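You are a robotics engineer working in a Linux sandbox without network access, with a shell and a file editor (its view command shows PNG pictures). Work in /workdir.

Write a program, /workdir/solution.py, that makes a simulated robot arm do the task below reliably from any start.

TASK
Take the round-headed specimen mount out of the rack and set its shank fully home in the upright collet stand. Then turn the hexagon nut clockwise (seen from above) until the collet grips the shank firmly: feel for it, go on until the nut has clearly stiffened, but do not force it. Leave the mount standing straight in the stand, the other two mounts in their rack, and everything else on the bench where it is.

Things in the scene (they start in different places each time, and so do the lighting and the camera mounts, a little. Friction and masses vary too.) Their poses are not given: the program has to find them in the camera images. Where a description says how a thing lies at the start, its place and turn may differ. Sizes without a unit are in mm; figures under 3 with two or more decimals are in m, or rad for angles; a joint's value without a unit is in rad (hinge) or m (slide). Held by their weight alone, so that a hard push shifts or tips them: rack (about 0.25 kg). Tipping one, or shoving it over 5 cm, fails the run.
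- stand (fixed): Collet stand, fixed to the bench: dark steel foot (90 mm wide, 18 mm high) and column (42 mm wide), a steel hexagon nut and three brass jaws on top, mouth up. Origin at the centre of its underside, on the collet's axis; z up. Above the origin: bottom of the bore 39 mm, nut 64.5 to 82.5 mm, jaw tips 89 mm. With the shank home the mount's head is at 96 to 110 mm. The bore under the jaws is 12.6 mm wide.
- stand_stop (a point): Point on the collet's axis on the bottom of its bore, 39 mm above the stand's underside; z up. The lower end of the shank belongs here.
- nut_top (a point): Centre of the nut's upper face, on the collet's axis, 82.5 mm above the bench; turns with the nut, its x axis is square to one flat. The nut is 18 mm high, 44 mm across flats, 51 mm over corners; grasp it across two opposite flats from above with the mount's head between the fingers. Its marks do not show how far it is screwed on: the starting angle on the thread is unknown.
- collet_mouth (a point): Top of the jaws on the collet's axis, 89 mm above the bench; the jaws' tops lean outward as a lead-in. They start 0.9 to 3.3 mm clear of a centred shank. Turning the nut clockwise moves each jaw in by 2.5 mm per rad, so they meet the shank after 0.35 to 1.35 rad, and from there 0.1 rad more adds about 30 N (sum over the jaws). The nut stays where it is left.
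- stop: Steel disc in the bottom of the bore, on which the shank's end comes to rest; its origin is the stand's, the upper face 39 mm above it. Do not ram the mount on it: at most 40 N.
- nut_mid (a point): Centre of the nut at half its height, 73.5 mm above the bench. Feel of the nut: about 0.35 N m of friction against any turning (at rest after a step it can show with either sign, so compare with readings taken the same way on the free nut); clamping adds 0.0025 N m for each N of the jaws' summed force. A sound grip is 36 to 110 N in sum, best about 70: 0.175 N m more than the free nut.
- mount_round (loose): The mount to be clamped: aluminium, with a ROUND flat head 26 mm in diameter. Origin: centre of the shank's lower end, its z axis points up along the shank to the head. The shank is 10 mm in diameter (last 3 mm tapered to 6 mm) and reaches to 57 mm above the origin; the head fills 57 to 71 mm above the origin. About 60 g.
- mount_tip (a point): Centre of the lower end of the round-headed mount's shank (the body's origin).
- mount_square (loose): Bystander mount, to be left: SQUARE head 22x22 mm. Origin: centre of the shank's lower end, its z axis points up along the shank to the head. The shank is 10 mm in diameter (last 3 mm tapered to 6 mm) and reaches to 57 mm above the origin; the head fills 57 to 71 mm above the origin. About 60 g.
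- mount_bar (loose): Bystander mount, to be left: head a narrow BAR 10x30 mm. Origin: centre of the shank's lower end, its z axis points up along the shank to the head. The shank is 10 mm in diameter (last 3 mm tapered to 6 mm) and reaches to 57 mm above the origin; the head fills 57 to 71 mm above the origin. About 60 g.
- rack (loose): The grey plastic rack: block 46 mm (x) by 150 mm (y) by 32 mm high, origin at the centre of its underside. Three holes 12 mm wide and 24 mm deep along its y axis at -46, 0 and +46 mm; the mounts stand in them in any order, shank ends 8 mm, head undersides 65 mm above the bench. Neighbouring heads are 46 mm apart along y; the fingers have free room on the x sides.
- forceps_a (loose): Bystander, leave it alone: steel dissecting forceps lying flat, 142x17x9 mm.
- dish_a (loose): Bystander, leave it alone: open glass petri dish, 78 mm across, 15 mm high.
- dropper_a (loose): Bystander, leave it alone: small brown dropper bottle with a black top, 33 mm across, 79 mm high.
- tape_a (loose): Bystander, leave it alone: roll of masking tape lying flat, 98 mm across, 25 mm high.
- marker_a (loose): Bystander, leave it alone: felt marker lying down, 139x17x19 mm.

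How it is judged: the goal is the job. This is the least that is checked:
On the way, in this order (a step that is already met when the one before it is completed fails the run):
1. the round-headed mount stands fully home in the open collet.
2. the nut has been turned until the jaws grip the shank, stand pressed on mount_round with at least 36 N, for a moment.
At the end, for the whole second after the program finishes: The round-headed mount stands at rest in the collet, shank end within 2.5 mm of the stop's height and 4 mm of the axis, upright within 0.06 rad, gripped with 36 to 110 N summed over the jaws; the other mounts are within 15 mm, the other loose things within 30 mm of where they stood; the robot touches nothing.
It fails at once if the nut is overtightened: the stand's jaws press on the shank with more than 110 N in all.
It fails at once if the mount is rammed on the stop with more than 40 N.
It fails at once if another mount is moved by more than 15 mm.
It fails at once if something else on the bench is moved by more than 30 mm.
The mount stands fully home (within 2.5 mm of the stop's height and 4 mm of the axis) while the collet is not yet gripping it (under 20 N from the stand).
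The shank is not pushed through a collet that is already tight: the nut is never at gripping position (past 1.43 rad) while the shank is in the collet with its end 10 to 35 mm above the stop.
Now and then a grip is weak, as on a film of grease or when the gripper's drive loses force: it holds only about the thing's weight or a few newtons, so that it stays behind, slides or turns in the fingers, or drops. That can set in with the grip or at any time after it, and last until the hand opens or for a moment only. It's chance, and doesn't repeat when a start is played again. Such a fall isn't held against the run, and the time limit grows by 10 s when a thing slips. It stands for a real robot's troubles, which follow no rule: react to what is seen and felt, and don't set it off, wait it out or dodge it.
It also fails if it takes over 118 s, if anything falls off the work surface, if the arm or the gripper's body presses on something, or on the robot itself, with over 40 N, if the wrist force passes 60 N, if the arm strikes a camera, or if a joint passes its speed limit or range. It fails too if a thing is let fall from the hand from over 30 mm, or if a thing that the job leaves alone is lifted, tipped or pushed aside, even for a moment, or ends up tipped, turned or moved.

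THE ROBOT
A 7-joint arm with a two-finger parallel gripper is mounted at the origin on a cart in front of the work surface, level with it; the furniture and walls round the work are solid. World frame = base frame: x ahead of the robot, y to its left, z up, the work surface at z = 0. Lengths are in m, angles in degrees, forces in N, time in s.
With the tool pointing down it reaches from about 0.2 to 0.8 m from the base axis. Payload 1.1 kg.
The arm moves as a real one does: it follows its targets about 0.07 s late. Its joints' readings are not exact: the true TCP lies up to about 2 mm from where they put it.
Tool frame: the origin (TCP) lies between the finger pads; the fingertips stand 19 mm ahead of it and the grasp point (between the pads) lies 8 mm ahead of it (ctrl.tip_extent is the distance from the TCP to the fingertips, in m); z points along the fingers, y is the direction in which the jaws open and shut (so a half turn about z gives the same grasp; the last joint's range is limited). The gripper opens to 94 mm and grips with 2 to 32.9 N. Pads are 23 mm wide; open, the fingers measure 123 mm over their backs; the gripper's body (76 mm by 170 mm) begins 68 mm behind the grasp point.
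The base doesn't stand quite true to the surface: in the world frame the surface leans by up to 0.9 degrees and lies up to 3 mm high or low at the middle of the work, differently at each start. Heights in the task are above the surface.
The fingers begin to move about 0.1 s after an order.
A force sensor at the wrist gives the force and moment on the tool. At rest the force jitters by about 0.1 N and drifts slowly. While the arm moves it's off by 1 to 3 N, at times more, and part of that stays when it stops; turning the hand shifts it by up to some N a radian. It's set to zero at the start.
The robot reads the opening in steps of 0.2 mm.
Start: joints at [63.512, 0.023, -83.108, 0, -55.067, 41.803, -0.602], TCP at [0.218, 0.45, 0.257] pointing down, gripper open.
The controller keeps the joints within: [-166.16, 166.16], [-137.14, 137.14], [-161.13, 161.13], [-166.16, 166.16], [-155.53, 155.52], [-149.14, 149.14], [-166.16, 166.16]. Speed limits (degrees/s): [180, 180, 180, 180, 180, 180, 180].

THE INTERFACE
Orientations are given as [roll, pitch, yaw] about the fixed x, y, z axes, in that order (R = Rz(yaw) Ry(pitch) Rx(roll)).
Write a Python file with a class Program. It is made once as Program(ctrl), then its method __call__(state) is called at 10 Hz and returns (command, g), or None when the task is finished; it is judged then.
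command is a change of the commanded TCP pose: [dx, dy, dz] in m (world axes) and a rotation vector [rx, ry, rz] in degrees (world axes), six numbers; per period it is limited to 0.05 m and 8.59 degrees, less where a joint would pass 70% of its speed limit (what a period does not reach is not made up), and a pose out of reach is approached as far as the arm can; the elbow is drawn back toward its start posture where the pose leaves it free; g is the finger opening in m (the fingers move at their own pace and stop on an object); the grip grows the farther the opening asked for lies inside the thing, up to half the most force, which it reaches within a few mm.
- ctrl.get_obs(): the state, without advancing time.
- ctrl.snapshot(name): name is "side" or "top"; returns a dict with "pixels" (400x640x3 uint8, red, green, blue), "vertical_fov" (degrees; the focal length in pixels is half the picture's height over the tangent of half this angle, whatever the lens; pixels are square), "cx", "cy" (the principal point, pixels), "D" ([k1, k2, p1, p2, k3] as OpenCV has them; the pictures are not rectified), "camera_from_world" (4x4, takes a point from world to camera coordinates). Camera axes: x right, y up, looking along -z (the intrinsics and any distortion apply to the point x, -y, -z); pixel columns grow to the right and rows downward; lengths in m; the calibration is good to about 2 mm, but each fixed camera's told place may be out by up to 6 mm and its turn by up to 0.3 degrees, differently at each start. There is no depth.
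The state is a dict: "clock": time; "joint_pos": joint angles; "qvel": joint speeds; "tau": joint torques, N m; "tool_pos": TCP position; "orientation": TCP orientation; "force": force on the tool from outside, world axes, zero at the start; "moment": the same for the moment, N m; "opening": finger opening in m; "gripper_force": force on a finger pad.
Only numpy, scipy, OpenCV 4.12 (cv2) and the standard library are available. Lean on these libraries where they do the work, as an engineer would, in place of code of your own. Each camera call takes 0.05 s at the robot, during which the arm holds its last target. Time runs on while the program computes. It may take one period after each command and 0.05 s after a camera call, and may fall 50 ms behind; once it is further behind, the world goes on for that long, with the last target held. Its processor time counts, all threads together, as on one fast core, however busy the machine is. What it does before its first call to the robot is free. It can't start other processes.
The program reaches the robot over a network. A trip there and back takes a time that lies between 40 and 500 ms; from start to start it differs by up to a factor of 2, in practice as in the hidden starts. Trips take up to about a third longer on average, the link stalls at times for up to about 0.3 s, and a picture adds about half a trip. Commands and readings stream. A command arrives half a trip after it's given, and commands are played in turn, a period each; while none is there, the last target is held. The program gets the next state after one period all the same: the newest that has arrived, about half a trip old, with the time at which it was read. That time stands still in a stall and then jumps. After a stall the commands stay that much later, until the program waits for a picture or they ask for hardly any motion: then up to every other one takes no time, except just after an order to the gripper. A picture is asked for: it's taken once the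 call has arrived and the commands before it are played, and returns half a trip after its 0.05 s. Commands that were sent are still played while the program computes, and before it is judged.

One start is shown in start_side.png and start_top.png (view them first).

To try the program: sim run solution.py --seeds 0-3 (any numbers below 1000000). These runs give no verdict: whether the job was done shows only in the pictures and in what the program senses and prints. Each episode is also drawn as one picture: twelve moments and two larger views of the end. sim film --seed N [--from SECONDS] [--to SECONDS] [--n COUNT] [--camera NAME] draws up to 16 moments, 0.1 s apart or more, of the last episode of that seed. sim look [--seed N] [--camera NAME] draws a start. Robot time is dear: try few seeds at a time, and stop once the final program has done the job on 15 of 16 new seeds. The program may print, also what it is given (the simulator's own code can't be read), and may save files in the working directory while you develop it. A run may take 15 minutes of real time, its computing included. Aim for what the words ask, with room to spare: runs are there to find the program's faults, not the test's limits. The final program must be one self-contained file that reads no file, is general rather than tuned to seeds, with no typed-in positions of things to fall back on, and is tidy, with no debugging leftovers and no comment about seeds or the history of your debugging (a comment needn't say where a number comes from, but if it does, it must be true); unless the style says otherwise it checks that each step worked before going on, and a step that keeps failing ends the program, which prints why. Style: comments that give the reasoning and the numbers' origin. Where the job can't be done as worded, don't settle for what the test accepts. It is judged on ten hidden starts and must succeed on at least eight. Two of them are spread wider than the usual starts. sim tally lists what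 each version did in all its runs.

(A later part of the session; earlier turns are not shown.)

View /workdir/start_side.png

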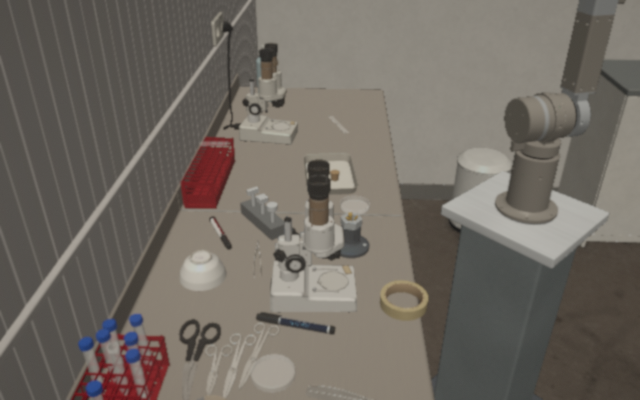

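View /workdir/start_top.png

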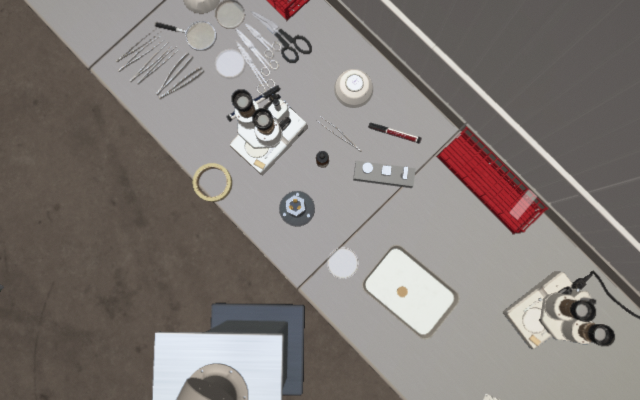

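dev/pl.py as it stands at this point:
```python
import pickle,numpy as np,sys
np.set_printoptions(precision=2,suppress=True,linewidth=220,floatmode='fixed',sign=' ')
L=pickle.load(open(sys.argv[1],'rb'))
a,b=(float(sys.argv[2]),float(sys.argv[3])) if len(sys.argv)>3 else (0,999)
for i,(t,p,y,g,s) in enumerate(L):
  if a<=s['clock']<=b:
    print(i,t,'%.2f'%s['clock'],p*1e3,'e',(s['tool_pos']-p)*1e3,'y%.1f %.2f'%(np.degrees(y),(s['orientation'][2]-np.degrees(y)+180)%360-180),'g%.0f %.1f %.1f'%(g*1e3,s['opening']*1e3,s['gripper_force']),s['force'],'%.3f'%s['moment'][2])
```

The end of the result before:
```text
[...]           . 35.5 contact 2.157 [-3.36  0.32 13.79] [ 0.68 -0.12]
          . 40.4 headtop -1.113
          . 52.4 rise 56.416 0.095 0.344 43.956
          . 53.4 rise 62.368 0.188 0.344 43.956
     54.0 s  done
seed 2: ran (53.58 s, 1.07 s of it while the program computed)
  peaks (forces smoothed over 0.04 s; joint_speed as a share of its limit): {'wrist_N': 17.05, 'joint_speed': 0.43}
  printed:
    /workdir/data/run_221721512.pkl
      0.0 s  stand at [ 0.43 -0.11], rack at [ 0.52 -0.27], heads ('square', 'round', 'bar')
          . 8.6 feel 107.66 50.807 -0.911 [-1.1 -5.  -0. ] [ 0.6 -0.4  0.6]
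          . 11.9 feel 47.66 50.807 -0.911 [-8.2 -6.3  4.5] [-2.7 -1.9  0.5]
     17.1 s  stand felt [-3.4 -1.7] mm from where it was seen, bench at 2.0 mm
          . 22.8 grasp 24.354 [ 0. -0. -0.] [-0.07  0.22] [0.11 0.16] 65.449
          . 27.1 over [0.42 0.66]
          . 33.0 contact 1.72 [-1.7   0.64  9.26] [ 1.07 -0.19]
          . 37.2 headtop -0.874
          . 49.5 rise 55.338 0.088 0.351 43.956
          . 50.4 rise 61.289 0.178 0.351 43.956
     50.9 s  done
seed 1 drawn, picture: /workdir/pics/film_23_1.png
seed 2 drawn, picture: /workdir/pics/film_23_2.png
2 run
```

View /workdir/pics/film_23_2.png

```bash
cd /workdir; python3 dev/pl.py data/run_221721517.pkl 22.5 54| awk 'NR%2==0' | cut -c1-170
```

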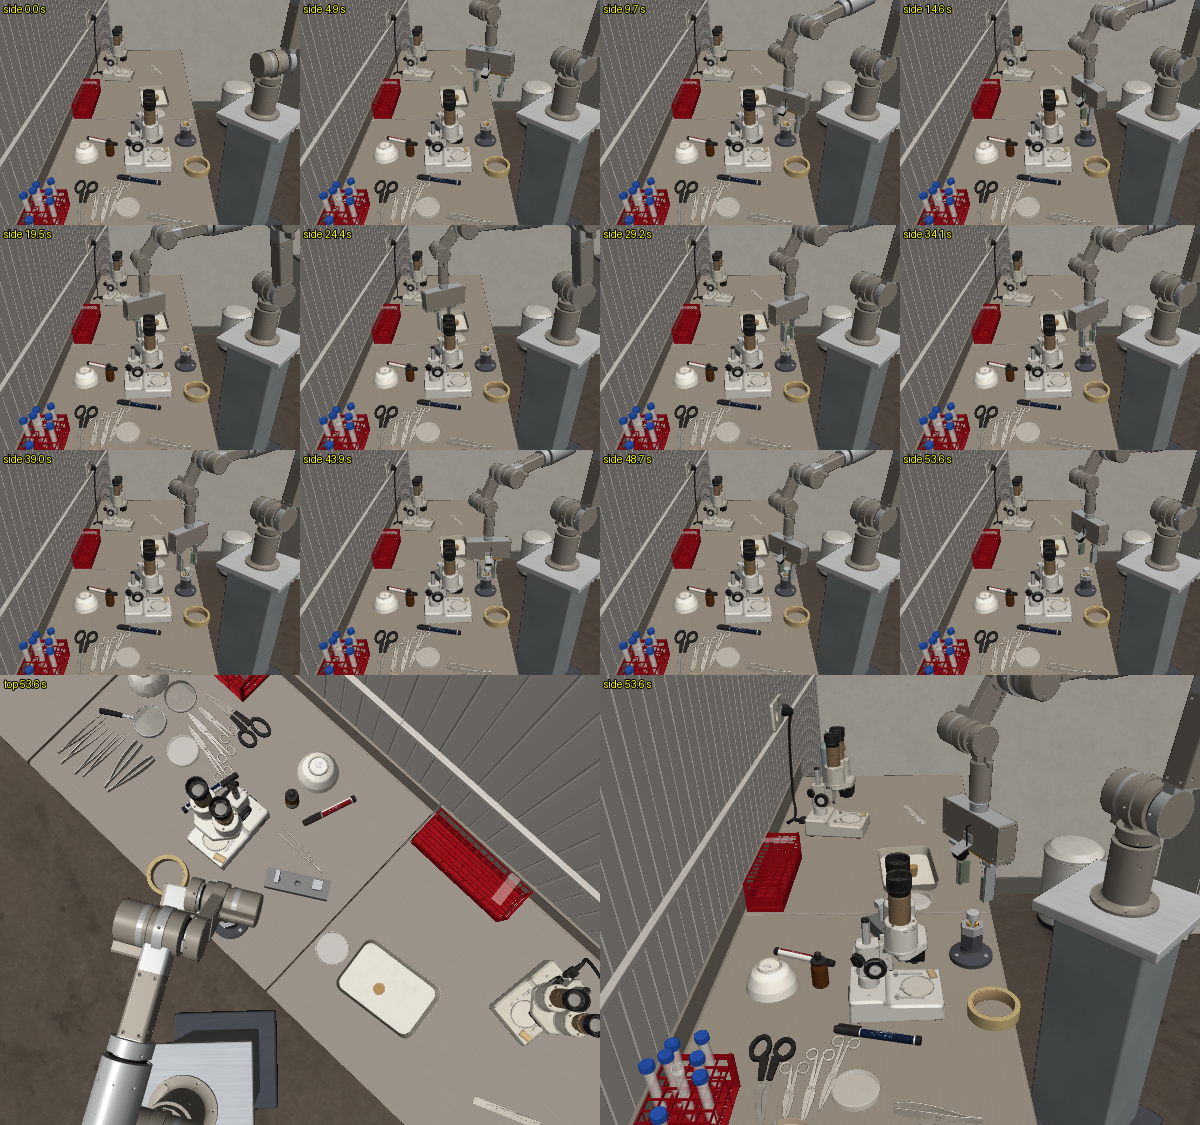

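```text
213 load_m/pick_f/lower 22.64 [ 459.05 -436.21   93.58] e [  0.49   0.53  12.00] y-273.2 -0.01 g44 44.0 0.0 [-1.52  0.48  0.85] 0.027
215 load_m/pick_f/lower 22.85 [ 459.05 -436.21   87.58] e [  0.17   0.83  10.82] y-273.2 -0.01 g44 44.0 0.0 [-0.57  1.45  0.10] 0.013
217 load_m/pick_f/lower 23.04 [ 459.05 -436.21   85.89] e [  0.48   0.51  10.04] y-273.2 -0.01 g44 44.0 0.0 [-1.09  1.57  0.25] 0.028
219 load_m/pick_f/lower 23.26 [ 459.05 -436.21   85.89] e [ 0.38  0.62  3.58] y-273.2 -0.01 g44 44.0 0.0 [-0.94  1.50 -0.03] 0.025
221 load_m/pick_f/settle 23.46 [ 459.05 -436.21   85.89] e [ 0.21  0.77  0.34] y-273.2 -0.01 g44 44.0 0.0 [-0.99  1.28  0.06] 0.023
223 load_m/pick_f/averag 23.66 [ 459.05 -436.21   85.89] e [ 0.29  0.69  0.37] y-273.2 -0.01 g44 44.0 0.0 [-0.97  1.11  0.07] 0.029
225 load_m/pick_f/set_op 23.85 [ 459.05 -436.21   85.89] e [ 0.25  0.57  0.37] y-273.2 -0.01 g18 44.0 0.0 [-0.83  1.14  0.12] 0.009
227 load_m/pick_f/set_op 24.06 [ 459.05 -436.21   85.89] e [ 0.10  0.29  0.37] y-273.2 0.00 g18 44.0 0.0 [-0.97  1.39 -0.19] 0.023
229 load_m/pick_f/set_op 24.27 [ 459.05 -436.21   85.89] e [ 0.21  0.21  0.40] y-273.2 0.00 g18 25.3 0.0 [ 0.36  1.29  0.15] 0.024
231 load_m/pick_f/averag 24.46 [ 459.05 -436.21   85.89] e [ 0.17  0.21  0.39] y-273.2 0.00 g18 24.4 16.5 [-1.14  1.37  0.13] 0.027
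233 load_m/pick_f/move 24.66 [ 459.05 -436.21   87.03] e [ 0.17  0.22 -0.77] y-273.2 0.00 g18 24.7 4.8 [-1.06  1.34 -0.01] 0.022
235 load_m/pick_f/move 24.86 [ 459.05 -436.21   95.15] e [-0.01  0.40 -8.96] y-273.2 0.00 g18 24.7 4.8 [-0.95  1.24  0.43] 0.029
237 load_m/pick_f/move 25.06 [ 459.05 -436.21  106.63] e [ -0.32   0.69 -20.51] y-273.2 0.00 g18 24.7 4.8 [-0.85  1.34  0.21] 0.018
239 load_m/pick_f/move 25.26 [ 459.05 -436.21  114.74] e [ -1.19   1.54 -26.26] y-273.2 0.00 g18 24.4 16.4 [-0.31  1.33 -1.25] 0.024
241 load_m/pick_f/move 25.46 [ 459.05 -436.21  119.17] e [ -0.55   0.91 -16.93] y-273.2 0.00 g18 24.4 16.4 [-1.16  1.03 -0.95] 0.023
243 load_m/pick_f/move 25.62 [ 459.05 -436.21  141.69] e [  0.19   0.20 -28.80] y-273.2 0.00 g18 24.4 16.4 [-0.61  0.93 -0.98] 0.023
245 load_m/pick_f/move 25.86 [ 459.05 -436.21  169.76] e [ -0.16   0.55 -51.60] y-273.2 0.00 g18 24.4 16.4 [-0.80  1.66 -0.97] 0.028
247 load_m/pick_f/move 26.06 [ 459.05 -436.21  182.25] e [ -0.27   0.64 -45.61] y-273.2 -0.00 g18 24.4 16.4 [ 1.12  0.91 -0.95] 0.023
249 load_m/pick_f/settle 26.23 [ 459.05 -436.21  182.25] e [  0.45  -0.06 -20.00] y-273.2 -0.00 g18 24.4 16.4 [ 0.19  1.13 -0.90] 0.017
251 load_m/pick_f/settle 26.47 [ 459.05 -436.21  182.25] e [ 0.64 -0.21  1.34] y-273.2 -0.00 g18 24.4 16.4 [-1.22  1.50 -1.04] 0.026
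253 load_m/insert/move 26.64 [ 458.46 -433.76  182.25] e [ 0.88 -2.37  1.71] y-273.2 -0.00 g18 24.4 16.4 [-1.05  1.05 -0.87] 0.032
255 load_m/insert/move 26.80 [ 453.91 -414.91  182.25] e [  5.41 -21.18   1.70] y-273.2 -0.00 g18 24.4 16.4 [-1.21  0.89 -0.83] 0.018
257 load_m/insert/move 27.07 [ 445.72 -380.93  182.25] e [ 13.52 -55.08   2.69] y-273.2 -0.09 g18 24.4 16.4 [-1.18  1.30 -0.39] 0.013
259 load_m/insert/move 27.26 [ 435.50 -338.57  182.25] e [ 17.71 -88.07   1.81] y-273.2 -0.51 g18 24.4 16.4 [-1.28  0.53 -0.21] 0.023
261 load_m/insert/move 27.46 [ 425.28 -296.20  182.25] e [  20.79 -100.28    1.87] y-273.2 -0.50 g18 24.4 16.4 [-1.92  1.36 -2.26] 0.022
263 load_m/insert/move 27.66 [ 417.09 -262.23  182.25] e [ 19.52 -93.82   2.30] y-273.2 -0.50 g18 24.4 16.4 [-0.67  0.18 -1.42] 0.028
265 load_m/insert/move 27.84 [ 412.54 -243.37  182.25] e [ 14.74 -72.85   2.53] y-273.2 -0.49 g18 24.4 16.4 [-1.34  1.75 -0.02] 0.034
267 load_m/insert/move 28.07 [ 411.95 -240.92  180.00] e [  5.46 -32.87   4.95] y-273.2 -0.45 g18 24.4 16.4 [-0.40  1.21 -0.89] 0.018
269 load_m/insert/move 28.26 [ 411.95 -240.92  173.25] e [ 0.71 -8.73 11.19] y-273.2 -0.27 g18 24.4 16.4 [-1.42  0.85 -0.66] 0.018
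271 load_m/insert/settle 28.46 [ 411.95 -240.92  173.25] e [ 0.02 -0.13  9.59] y-273.2 -0.04 g18 24.4 16.4 [-0.77  0.93 -0.76] 0.018
273 load_m/insert/settle 28.65 [ 411.95 -240.92  173.25] e [-1.27  0.89  4.28] y-273.2 -0.03 g18 24.4 16.4 [-1.54  0.75 -0.72] 0.024
275 load_m/insert/settle 28.86 [ 411.95 -240.92  173.25] e [-0.21  0.38  2.64] y-273.2 -0.01 g18 24.4 16.4 [-0.91  1.30 -0.64] 0.029
277 load_m/insert/settle 29.07 [ 411.95 -240.92  173.25] e [ 0.05  0.28  1.23] y-273.2 -0.01 g18 24.4 16.4 [-0.67  1.60 -1.13] 0.025
279 load_m/insert/averag 29.26 [ 411.95 -240.92  173.25] e [ 0.24  0.18  0.91] y-273.2 -0.01 g18 24.4 16.4 [-0.84  1.58 -1.11] 0.025
281 load_m/insert/lower 29.46 [ 411.95 -240.92  170.25] e [ 0.39  0.10  3.88] y-273.2 -0.01 g18 24.4 16.4 [-0.77  1.57 -0.89] 0.024
283 load_m/insert/lower 29.66 [ 411.95 -240.92  168.16] e [ 0.52  0.02  6.00] y-273.2 -0.01 g18 24.4 16.4 [-0.67  1.59 -0.94] 0.031
285 load_m/insert/lower 29.86 [ 411.95 -240.92  166.53] e [-0.00  0.37  5.90] y-273.2 -0.00 g18 24.4 16.4 [-0.65  1.32 -0.40] 0.026
287 load_m/insert/lower 30.06 [ 411.95 -240.92  163.53] e [-0.02  0.86  5.53] y-273.2 -0.01 g18 24.4 16.4 [-1.11  1.23 -0.51] 0.025
289 load_m/insert/lower 30.27 [ 411.95 -240.92  162.36] e [ 0.41  0.58  6.00] y-273.2 -0.01 g18 24.4 16.4 [-0.97  1.36 -0.59] 0.032
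291 load_m/insert/lower 30.46 [ 411.95 -240.92  160.08] e [ 0.28  0.67  5.12] y-273.2 -0.01 g18 24.4 16.4 [-0.57  1.46 -1.04] 0.016
293 load_m/insert/lower 30.67 [ 411.95 -240.92  157.16] e [ 0.28  0.67  6.00] y-273.2 -0.01 g18 24.4 16.4 [-0.97  1.71 -0.84] 0.026
295 load_m/insert/lower 30.85 [ 411.95 -240.92  156.07] e [ 0.47  0.56  6.00] y-273.2 -0.01 g18 24.4 16.4 [-1.19  1.29 -0.62] 0.018
297 load_m/insert/lower 31.06 [ 411.95 -240.92  153.07] e [ 0.32  0.63  5.69] y-273.2 -0.01 g18 24.4 16.4 [-1.14  1.29 -0.95] 0.028
299 load_m/insert/lower 31.25 [ 411.95 -240.92  151.43] e [ 0.36  0.61  6.00] y-273.2 -0.01 g18 24.4 16.4 [-1.04  1.44 -0.61] 0.027
301 load_m/insert/lower 31.47 [ 411.95 -240.92  148.86] e [ 0.38  0.60  5.86] y-273.2 -0.01 g18 24.4 16.4 [-1.24  1.26 -0.49] 0.011
303 load_m/insert/lower 31.65 [ 411.95 -240.92  146.22] e [ 0.24  0.68  6.00] y-273.2 -0.01 g18 24.4 16.4 [-1.42  1.20 -0.74] 0.030
305 load_m/insert/lower 31.86 [ 411.95 -240.92  144.77] e [ 0.49  0.53  6.00] y-273.2 -0.01 g18 24.4 16.4 [-1.68  1.07 -0.49] 0.043
307 load_m/insert/lower 32.06 [ 411.95 -240.92  141.79] e [ 0.32  0.64  5.91] y-273.2 -0.01 g18 24.4 16.4 [-1.06  1.32 -0.81] 0.031
309 load_m/insert/lower 32.26 [ 411.95 -240.92  140.26] e [ 0.42  0.58  6.00] y-273.2 -0.01 g18 24.4 16.4 [-1.53  1.18 -0.69] 0.020
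311 load_m/insert/lower 32.44 [ 411.95 -240.92  137.82] e [ 0.41  0.60  6.00] y-273.2 -0.01 g18 24.4 16.4 [-1.26  1.77 -0.83] 0.026
313 load_m/insert/lower 32.67 [ 411.95 -240.92  135.22] e [ 0.28  0.67  6.00] y-273.2 -0.01 g18 24.4 16.4 [-1.33  1.26 -0.62] 0.019
315 load_m/insert/lower 32.85 [ 411.95 -240.92  133.73] e [ 0.36  0.64  6.00] y-273.2 -0.01 g18 24.4 16.4 [-1.29  1.43 -0.29] 0.028
317 load_m/insert/lower 33.06 [ 411.95 -240.92  130.73] e [ 0.29  0.67  5.87] y-273.2 -0.01 g18 24.4 16.4 [-1.69  1.18 -0.45] 0.026
319 load_m/insert/lower 33.25 [ 411.95 -240.92  129.30] e [ 0.10  0.28  6.00] y-273.2 -0.00 g18 24.4 16.4 [-1.35  1.28 -0.03] 0.023
321 load_m/insert/lower 33.44 [ 411.95 -240.92  126.94] e [ 0.13  0.25  5.81] y-273.2 -0.01 g18 24.4 16.4 [-1.35  1.63 -0.67] 0.018
323 load_m/insert/lower 33.65 [ 411.95 -240.92  125.25] e [ 0.05  0.31  5.02] y-273.2 -0.00 g18 24.4 16.4 [-1.46  1.66 -0.61] 0.032
325 load_m/insert/lower 33.86 [ 411.95 -240.92  125.25] e [ 0.23  0.22  3.57] y-273.2 -0.00 g18 24.4 16.4 [-1.31  1.88 -0.66] 0.026
327 load_m/insert/lower 34.02 [ 411.95 -240.92  124.45] e [ 0.10  0.29  1.79] y-273.2 -0.00 g18 24.4 16.4 [-1.19  0.87 -1.08] 0.016
329 load_m/insert/lower 34.26 [ 411.95 -240.92  122.85] e [ 0.06  0.31  3.03] y-273.2 -0.00 g18 24.4 16.4 [-1.11  1.33 -0.78] 0.022
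331 load_m/insert/lower 34.46 [ 411.95 -240.92  121.25] e [ 0.06  0.31  4.62] y-273.2 -0.00 g18 24.4 16.4 [-1.16  1.30 -0.72] 0.031
333 load_m/insert/lower 34.65 [ 411.95 -240.92  119.70] e [ 0.29  0.20  4.81] y-273.2 -0.00 g18 24.4 16.4 [-1.10  1.48 -0.23] 0.031
335 load_m/insert/lower 34.85 [ 411.95 -240.92  118.10] e [ 0.14  0.26  4.41] y-273.2 -0.00 g18 24.4 16.4 [-1.18  1.32 -0.87] 0.023
337 load_m/insert/lower 35.04 [ 411.95 -240.92  116.50] e [ 0.17  0.25  4.62] y-273.2 -0.00 g18 24.4 16.4 [-1.10  1.34 -0.82] 0.018
339 load_m/insert/lower 35.26 [ 411.95 -240.92  114.90] e [ 0.22  0.22  4.65] y-273.2 -0.00 g18 24.4 16.4 [-1.55  1.59  2.49] 0.036
341 load_m/insert/lower 35.47 [ 411.95 -240.92  119.41] e [ 0.56 -0.03 -0.00] y-273.2 -0.00 g18 24.4 16.4 [-3.69  1.95  8.40] 0.022
343 load_m/insert/set_op 35.67 [ 411.95 -240.92  119.41] e [ 0.80 -0.20 -0.15] y-273.2 -0.00 g44 24.4 16.4 [-4.96  2.29 16.01] 0.018
345 load_m/insert/set_op 35.86 [ 411.95 -240.92  119.41] e [ 0.89 -0.26 -0.19] y-273.2 -0.00 g44 24.4 16.4 [-5.75  2.27 17.72] 0.030
347 load_m/insert/set_op 36.06 [ 411.95 -240.92  119.41] e [ 0.72 -0.15 -0.18] y-273.2 -0.00 g44 24.4 16.4 [-4.50  2.16 16.97] 0.027
349 load_m/insert/move 36.24 [ 411.95 -240.95  122.26] e [ 0.70 -0.06 -3.39] y-273.2 -0.00 g44 42.8 0.0 [-1.29  1.19  0.65] 0.033
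351 load_m/insert/move 36.46 [ 411.94 -241.11  136.03] e [  0.62   0.14 -17.23] y-273.2 -0.00 g44 44.0 0.0 [-1.26  1.02  0.25] 0.034
353 load_m/insert/feel_t 36.65 [ 411.94 -241.14  138.89] e [ -0.38   0.80 -20.12] y-273.2 -0.00 g44 44.0 0.0 [-1.39  1.19  0.12] 0.019
355 load_m/insert/feel_t 36.86 [ 411.94 -241.14  138.89] e [ -1.80   1.64 -10.78] y-273.2 -0.00 g44 44.0 0.0 [-1.60  1.00 -0.63] 0.022
357 load_m/insert/feel_t 37.04 [ 411.94 -241.14  138.89] e [ 0.42  0.30  0.50] y-273.2 0.02 g44 44.0 0.0 [-1.14  0.76  0.44] 0.017
359 load_m/insert/feel_t 37.26 [ 411.94 -241.14  138.89] e [ 0.24  0.41  0.71] y-273.2 0.03 g16 44.0 0.0 [-1.09  1.23  0.08] 0.020
361 load_m/insert/feel_t 37.46 [ 411.94 -241.14  138.89] e [ 0.24  0.41  0.70] y-273.2 0.02 g16 44.0 0.0 [-0.90  1.17  0.15] 0.020
363 load_m/insert/feel_t 37.66 [ 411.94 -241.14  138.89] e [ 0.25  0.39  0.71] y-273.2 0.03 g16 31.5 0.0 [-1.11  1.19  0.08] 0.011
365 load_m/insert/feel_t 37.85 [ 411.94 -241.14  138.89] e [ 0.25  0.40  0.72] y-273.2 0.02 g16 16.2 0.0 [-0.97  1.13  0.08] 0.020
367 load_m/insert/feel_t 38.05 [ 411.94 -241.14  138.09] e [ 0.25  0.42  1.50] y-273.2 0.03 g16 16.0 0.0 [-0.79  1.20  0.16] 0.014
369 load_m/insert/feel_t 38.26 [ 411.94 -241.14  136.49] e [ 0.25  0.40  3.11] y-273.2 0.02 g16 16.0 0.0 [-0.96  1.11  0.05] 0.021
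371 load_m/insert/feel_t 38.45 [ 411.94 -241.14  134.89] e [ 0.25  0.42  4.69] y-273.2 0.02 g16 16.0 0.0 [-0.95  1.08  0.14] 0.025
373 load_m/insert/feel_t 38.67 [ 411.94 -241.14  134.58] e [ 0.25  0.40  5.01] y-273.2 0.02 g16 16.0 0.0 [-0.91  1.17  0.02] 0.018
375 load_m/insert/feel_t 38.87 [ 411.94 -241.14  134.58] e [ 1.11 -0.11  5.01] y-273.2 0.02 g16 16.0 0.0 [-0.91  1.28 -0.30] 0.016
377 load_m/insert/feel_t 39.06 [ 411.94 -241.14  133.37] e [ 0.79  0.09  4.71] y-273.2 0.03 g16 16.0 0.0 [-1.17  1.34 -0.14] 0.018
379 load_m/insert/feel_t 39.27 [ 411.94 -241.14  132.26] e [ 0.80  0.58  5.00] y-273.2 0.02 g16 16.0 0.0 [-1.17  1.39  0.27] 0.026
381 load_m/insert/feel_t 39.44 [ 411.94 -241.14  131.25] e [ 0.80  0.59  4.96] y-273.2 0.02 g16 16.0 0.0 [-1.39  1.50  0.02] 0.032
383 load_m/insert/feel_t 39.66 [ 411.94 -241.14  129.65] e [ 0.42  0.83  3.73] y-273.2 0.01 g16 16.0 0.0 [-1.01  1.32  0.05] 0.028
385 load_m/insert/feel_t 39.83 [ 411.94 -241.14  128.05] e [ 0.50  0.77  4.79] y-273.2 0.01 g16 16.0 0.0 [-1.27  1.47  0.27] 0.021
387 load_m/insert/feel_t 40.04 [ 411.94 -241.14  126.45] e [ 0.46  0.79  4.63] y-273.2 0.02 g16 16.0 0.0 [-1.01  0.78 -0.20] 0.026
389 load_m/insert/feel_t 40.25 [ 411.94 -241.14  129.77] e [ 0.73  0.64 -0.00] y-273.2 0.01 g16 16.0 1.0 [-0.93  1.74  2.63] 0.028
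391 load_m/insert/move 40.47 [ 411.94 -241.14  136.61] e [ 1.53  0.15 -7.28] y-273.2 0.02 g16 16.0 4.0 [-1.73  1.72  8.22] 0.027
393 load_m/insert/settle 40.65 [ 411.94 -241.14  138.89] e [ 1.72  0.02 -9.64] y-273.2 0.02 g16 16.0 5.7 [-2.59  2.03 11.77] 0.017
395 load_m/insert/settle 40.86 [ 411.94 -241.14  138.89] e [ 1.08  0.42 -9.46] y-273.2 0.02 g16 16.0 3.1 [-0.54  1.19  6.27] 0.023
397 load_m/insert/settle 41.06 [ 411.94 -241.14  138.89] e [-1.79  2.14 -6.55] y-273.2 0.01 g16 16.0 0.0 [-0.84  2.14  0.35] 0.021
399 load_m/insert/settle 41.26 [ 411.94 -241.14  138.89] e [-0.15  1.17 -1.73] y-273.2 0.02 g16 16.0 0.0 [-0.95  1.13  0.31] 0.025
401 load_m/insert/settle 41.46 [ 411.94 -241.14  138.89] e [ 0.34  0.86  0.13] y-273.2 0.02 g16 16.0 0.0 [-1.39  1.15  0.93] 0.042
403 tighte/set_op/wait_f 41.66 [ 411.94 -241.14  138.89] e [ 0.46  0.79  0.64] y-273.2 0.02 g64 16.0 0.0 [-1.41  1.55 -0.01] 0.035
405 tighte/set_op/wait_f 41.86 [ 411.94 -241.14  138.89] e [ 0.47  0.78  0.77] y-273.2 0.02 g64 16.0 0.0 [-1.48  1.22  0.31] 0.032
407 tighte/set_op/wait_f 42.06 [ 411.94 -241.14  138.89] e [ 0.47  0.78  0.80] y-273.2 0.02 g64 25.7 0.0 [-1.37  1.38  0.33] 0.027
409 tighte/set_op/wait_f 42.26 [ 411.94 -241.14  138.89] e [ 0.47  0.80  0.80] y-273.2 0.02 g64 60.8 0.0 [-1.34  1.37  0.47] 0.040
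411 tighte/move/follow 42.47 [ 411.94 -241.14  138.89] e [ 0.48  0.78  0.83] y-271.1 -2.11 g64 64.0 0.0 [-1.40  1.36  0.30] 0.024
413 tighte/move/follow 42.67 [ 411.94 -241.14  138.89] e [ 0.49  0.78  0.83] y-264.8 -8.34 g64 64.0 0.0 [-1.30  1.40  0.35] 0.027
415 tighte/move/follow 42.87 [ 411.94 -241.14  138.89] e [ 0.48  0.79  0.82] y-255.0 -17.10 g64 64.0 0.0 [-1.57  0.74 -0.51] 0.035
417 tighte/move/follow 43.07 [ 411.94 -241.14  138.89] e [ 0.47  0.78  0.82] y-242.2 -25.06 g64 64.0 0.0 [-1.52 -0.01  0.13] 0.009
419 tighte/move/follow 43.27 [ 411.94 -241.14  138.89] e [ 0.48  0.79  0.81] y-227.5 -31.17 g64 64.0 0.0 [-1.12  0.96  0.03] 0.013
421 tighte/move/follow 43.46 [ 411.94 -241.14  138.89] e [ 0.49  0.78  0.83] y-211.9 -35.51 g64 64.0 0.0 [-2.36  1.59 -0.32] 0.015
423 tighte/move/follow 43.66 [ 411.94 -241.14  138.89] e [ 0.47  0.78  0.82] y-196.6 -36.79 g64 64.0 0.0 [-0.58 -0.31  0.66] 0.007
425 tighte/move/follow 43.86 [ 411.94 -241.14  138.89] e [ 0.47  0.78  0.82] y-182.7 -35.34 g64 64.0 0.0 [-1.21  0.36 -0.37] 0.016
427 tighte/move/follow 44.06 [ 411.94 -241.14  138.89] e [ 0.46  0.80  0.81] y-171.3 -31.26 g64 64.0 0.0 [-1.15 -0.13  0.62] 0.009
429 tighte/move/follow 44.26 [ 411.94 -241.14  138.89] e [ 0.47  0.79  0.82] y-163.2 -24.86 g64 64.0 0.0 [-1.82  0.26 -0.21] 0.004
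431 tighte/move/follow 44.45 [ 411.94 -241.14  138.89] e [ 0.48  0.77  0.83] y-159.0 -17.08 g64 64.0 0.0 [-0.33 -0.28  0.35] 0.002
433 tighte/move/follow 44.65 [ 411.94 -241.14  135.54] e [ 0.47  0.80  4.17] y-158.5 -7.99 g64 64.0 0.0 [-0.50  0.36 -0.46] 0.002
435 tighte/move/follow 44.87 [ 411.94 -241.14  113.89] e [  0.47   0.79  25.83] y-158.5 -1.72 g64 64.0 0.0 [-0.00 -0.83 -0.13] 0.012
437 tighte/move/follow 45.06 [ 411.94 -241.14   92.23] e [  0.25   0.39  47.49] y-158.5 -0.02 g64 64.0 0.0 [-0.41 -0.25  0.07] 0.011
439 tighte/settle/wait_f 45.27 [ 411.94 -241.14   88.89] e [ 3.14 -1.35 42.61] y-158.5 0.03 g64 64.0 0.0 [-0.13  0.84  1.12] -0.011
441 tighte/settle/wait_f 45.47 [ 411.94 -241.14   88.89] e [  0.28   0.36  12.17] y-158.5 0.03 g64 64.0 0.0 [-1.09  0.22  0.59] -0.002
443 tighte/settle/wait_f 45.66 [ 411.94 -241.14   88.89] e [-0.23  0.70  0.51] y-158.5 0.04 g64 64.0 0.0 [-0.54 -0.30 -0.41] 0.003
445 tighte/averag/wait_f 45.86 [ 411.94 -241.14   88.89] e [ 0.03  0.51  0.51] y-158.5 0.03 g64 64.0 0.0 [-0.62 -0.34  0.09] 0.014
447 tighte/averag/wait_f 46.07 [ 411.94 -241.14   88.89] e [ 0.04  0.52  0.51] y-158.5 0.03 g64 64.0 0.0 [-0.80 -0.39  0.15] 0.006
449 tighte/set_op/wait_f 46.27 [ 411.94 -241.14   88.89] e [ 0.05  0.53  0.51] y-158.5 0.04 g36 64.0 0.0 [-0.69 -0.29  0.03] -0.000
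451 tighte/set_op/wait_f 46.46 [ 411.94 -241.14   88.89] e [ 0.32  0.35  0.57] y-158.5 0.03 g36 64.0 0.0 [-0.60 -0.35  0.12] 0.010
453 tighte/set_op/wait_f 46.65 [ 411.94 -241.14   88.89] e [ 0.35  0.35  0.58] y-158.5 0.04 g36 55.8 0.0 [-0.57 -0.62  0.10] 0.015
455 tighte/stroke/step 46.86 [ 411.94 -241.14   88.89] e [ 0.64 -0.50  0.66] y-159.7 1.21 g36 44.0 16.4 [ 0.39  1.67  1.43] 0.178
457 tighte/stroke/step 47.06 [ 411.94 -241.14   88.89] e [ 0.63 -0.46  0.65] y-162.1 3.62 g36 44.0 16.4 [ 0.40  1.72  1.61] 0.163
459 tighte/stroke/step 47.27 [ 411.94 -241.14   88.89] e [ 0.62 -0.48  0.66] y-164.5 5.75 g36 44.0 16.5 [ 0.29  1.73  1.66] 0.355
461 tighte/stroke/step 47.46 [ 411.94 -241.14   88.89] e [ 0.62 -0.47  0.65] y-166.9 5.81 g36 44.0 16.5 [ 0.92  0.99  1.69] 0.360
463 tighte/stroke/step 47.66 [ 411.94 -241.14   88.89] e [ 0.61 -0.48  0.67] y-169.3 5.75 g36 44.0 16.5 [ 1.63  0.52  0.54] 0.352
465 tighte/stroke/step 47.86 [ 411.94 -241.14   88.89] e [ 0.63 -0.46  0.67] y-171.7 5.72 g36 44.0 16.5 [ 1.51 -0.67  0.19] 0.354
467 tighte/stroke/step 48.07 [ 411.94 -241.14   88.89] e [ 0.62 -0.47  0.68] y-174.1 5.61 g36 44.0 16.5 [ 2.55 -1.77 -0.14] 0.350
469 tighte/stroke/step 48.26 [ 411.94 -241.14   88.89] e [ 0.62 -0.47  0.69] y-176.4 5.70 g36 44.0 16.5 [ 2.23 -2.00 -0.82] 0.354
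471 tighte/stroke/step 48.45 [ 411.94 -241.14   88.89] e [ 0.61 -0.47  0.69] y-178.8 5.80 g36 44.0 16.5 [ 2.64 -2.30 -1.36] 0.347
473 tighte/stroke/step 48.66 [ 411.94 -241.14   88.89] e [ 0.62 -0.43  0.70] y-181.2 5.70 g36 44.0 16.5 [ 2.32 -3.97 -2.24] 0.352
475 tighte/stroke/step 48.86 [ 411.94 -241.14   88.89] e [ 0.61 -0.47  0.68] y-183.6 5.70 g36 44.0 16.5 [ 2.95 -4.25 -1.82] 0.366
477 tighte/stroke/step 49.06 [ 411.94 -241.14   88.89] e [ 0.62 -0.47  0.69] y-186.0 5.70 g36 44.0 16.5 [ 2.85 -4.88 -1.44] 0.362
479 tighte/stroke/step 49.26 [ 411.94 -241.14   88.89] e [ 0.61 -0.47  0.69] y-188.4 5.70 g36 44.0 16.5 [ 2.99 -4.44 -2.05] 0.347
481 tighte/stroke/step 49.46 [ 411.94 -241.14   88.89] e [ 0.61 -0.49  0.70] y-190.8 5.70 g36 44.0 16.5 [ 2.45 -4.89 -2.51] 0.356
483 tighte/stroke/step 49.66 [ 411.94 -241.14   88.89] e [ 0.62 -0.49  0.70] y-193.2 5.70 g36 44.0 16.5 [ 1.86 -5.11 -2.16] 0.357
485 tighte/stroke/step 49.87 [ 411.94 -241.14   88.89] e [ 0.61 -0.49  0.69] y-195.6 5.60 g36 44.0 16.5 [ 2.42 -5.10 -1.64] 0.360
487 tighte/stroke/step 50.05 [ 411.94 -241.14   88.89] e [ 0.59 -0.50  0.69] y-198.0 5.80 g36 44.0 16.5 [ 2.21 -4.78 -1.99] 0.368
489 tighte/stroke/step 50.26 [ 411.94 -241.14   88.89] e [ 0.61 -0.51  0.70] y-200.4 5.70 g36 44.0 16.5 [ 2.34 -4.84 -2.01] 0.359
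491 tighte/stroke/step 50.46 [ 411.94 -241.14   88.89] e [ 0.62 -0.51  0.71] y-202.8 5.70 g36 44.0 16.5 [ 1.50 -5.13 -1.68] 0.367
493 tighte/stroke/step 50.66 [ 411.94 -241.14   88.89] e [ 0.60 -0.52  0.68] y-205.2 5.70 g36 44.0 16.5 [ 2.05 -5.36 -1.83] 0.374
495 tighte/stroke/step 50.87 [ 411.94 -241.14   88.89] e [ 0.60 -0.52  0.70] y-207.6 5.60 g36 44.0 16.5 [ 2.48 -5.14 -1.91] 0.363
497 tighte/stroke/step 51.04 [ 411.94 -241.14   88.89] e [ 0.60 -0.53  0.70] y-210.0 5.90 g36 44.0 16.5 [ 1.63 -5.31 -1.76] 0.365
499 tighte/stroke/step 51.23 [ 411.94 -241.14   88.89] e [ 0.60 -0.54  0.70] y-212.4 6.00 g36 44.0 16.5 [ 1.75 -5.08 -2.76] 0.363
501 tighte/stroke/step 51.44 [ 411.94 -241.14   88.89] e [ 0.59 -0.54  0.69] y-214.8 5.90 g36 44.0 16.5 [ 1.35 -5.29 -1.95] 0.376
503 tighte/stroke/wait_f 51.66 [ 411.94 -241.14   88.89] e [ 0.60 -0.54  0.71] y-214.8 3.32 g36 44.0 16.5 [ 1.50 -5.59 -2.27] 0.412
505 tighte/stroke/wait_f 51.86 [ 411.94 -241.14   88.89] e [ 0.60 -0.55  0.71] y-214.8 0.94 g36 44.0 16.5 [ 1.48 -6.03 -1.61] 0.445
507 tighte/stroke/averag 52.06 [ 411.94 -241.14   88.89] e [ 0.59 -0.55  0.71] y-214.8 0.00 g36 44.0 16.5 [ 1.30 -5.47 -2.30] 0.444
509 tighte/stroke/averag 52.23 [ 411.94 -241.14   88.89] e [ 0.58 -0.54  0.69] y-214.8 -0.01 g36 44.0 16.5 [ 1.38 -5.66 -2.11] 0.451
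511 tighte/stroke/move 52.45 [ 411.94 -241.14   88.89] e [ 0.58 -0.54  0.70] y-220.8 5.99 g36 44.0 16.5 [ 1.53 -5.47 -2.10] 0.453
513 tighte/stroke/wait_f 52.67 [ 411.94 -241.14   88.89] e [ 0.56 -0.52  0.68] y-220.8 5.99 g36 44.0 16.5 [ 1.46 -5.59 -2.20] 0.453
515 tighte/stroke/wait_f 52.86 [ 411.94 -241.14   88.89] e [ 0.58 -0.55  0.71] y-220.8 2.38 g36 44.0 16.5 [ 1.02 -5.11 -1.74] 0.515
517 tighte/stroke/averag 53.07 [ 411.94 -241.14   88.89] e [ 0.58 -0.57  0.71] y-220.8 0.06 g36 44.0 16.5 [ 1.00 -5.64 -2.00] 0.544
519 tighte/stroke/averag 53.25 [ 411.94 -241.14   88.89] e [ 0.56 -0.54  0.69] y-220.8 0.04 g36 44.0 16.5 [ 1.04 -5.40 -1.77] 0.542
521 tighte/set_op/wait_f 53.45 [ 411.94 -241.14   88.89] e [ 0.57 -0.54  0.69] y-220.8 0.04 g64 44.0 16.5 [ 1.07 -5.59 -1.74] 0.541
523 tighte/set_op/wait_f 53.66 [ 411.94 -241.14   88.89] e [ 0.57 -0.55  0.71] y-220.8 0.04 g64 44.0 16.5 [ 1.01 -5.49 -1.84] 0.542
525 tighte/set_op/wait_f 53.86 [ 411.94 -241.14   88.89] e [-2.03  1.87  0.27] y-220.8 -0.26 g64 53.7 0.0 [-1.22  0.35 -0.08] 0.017
```

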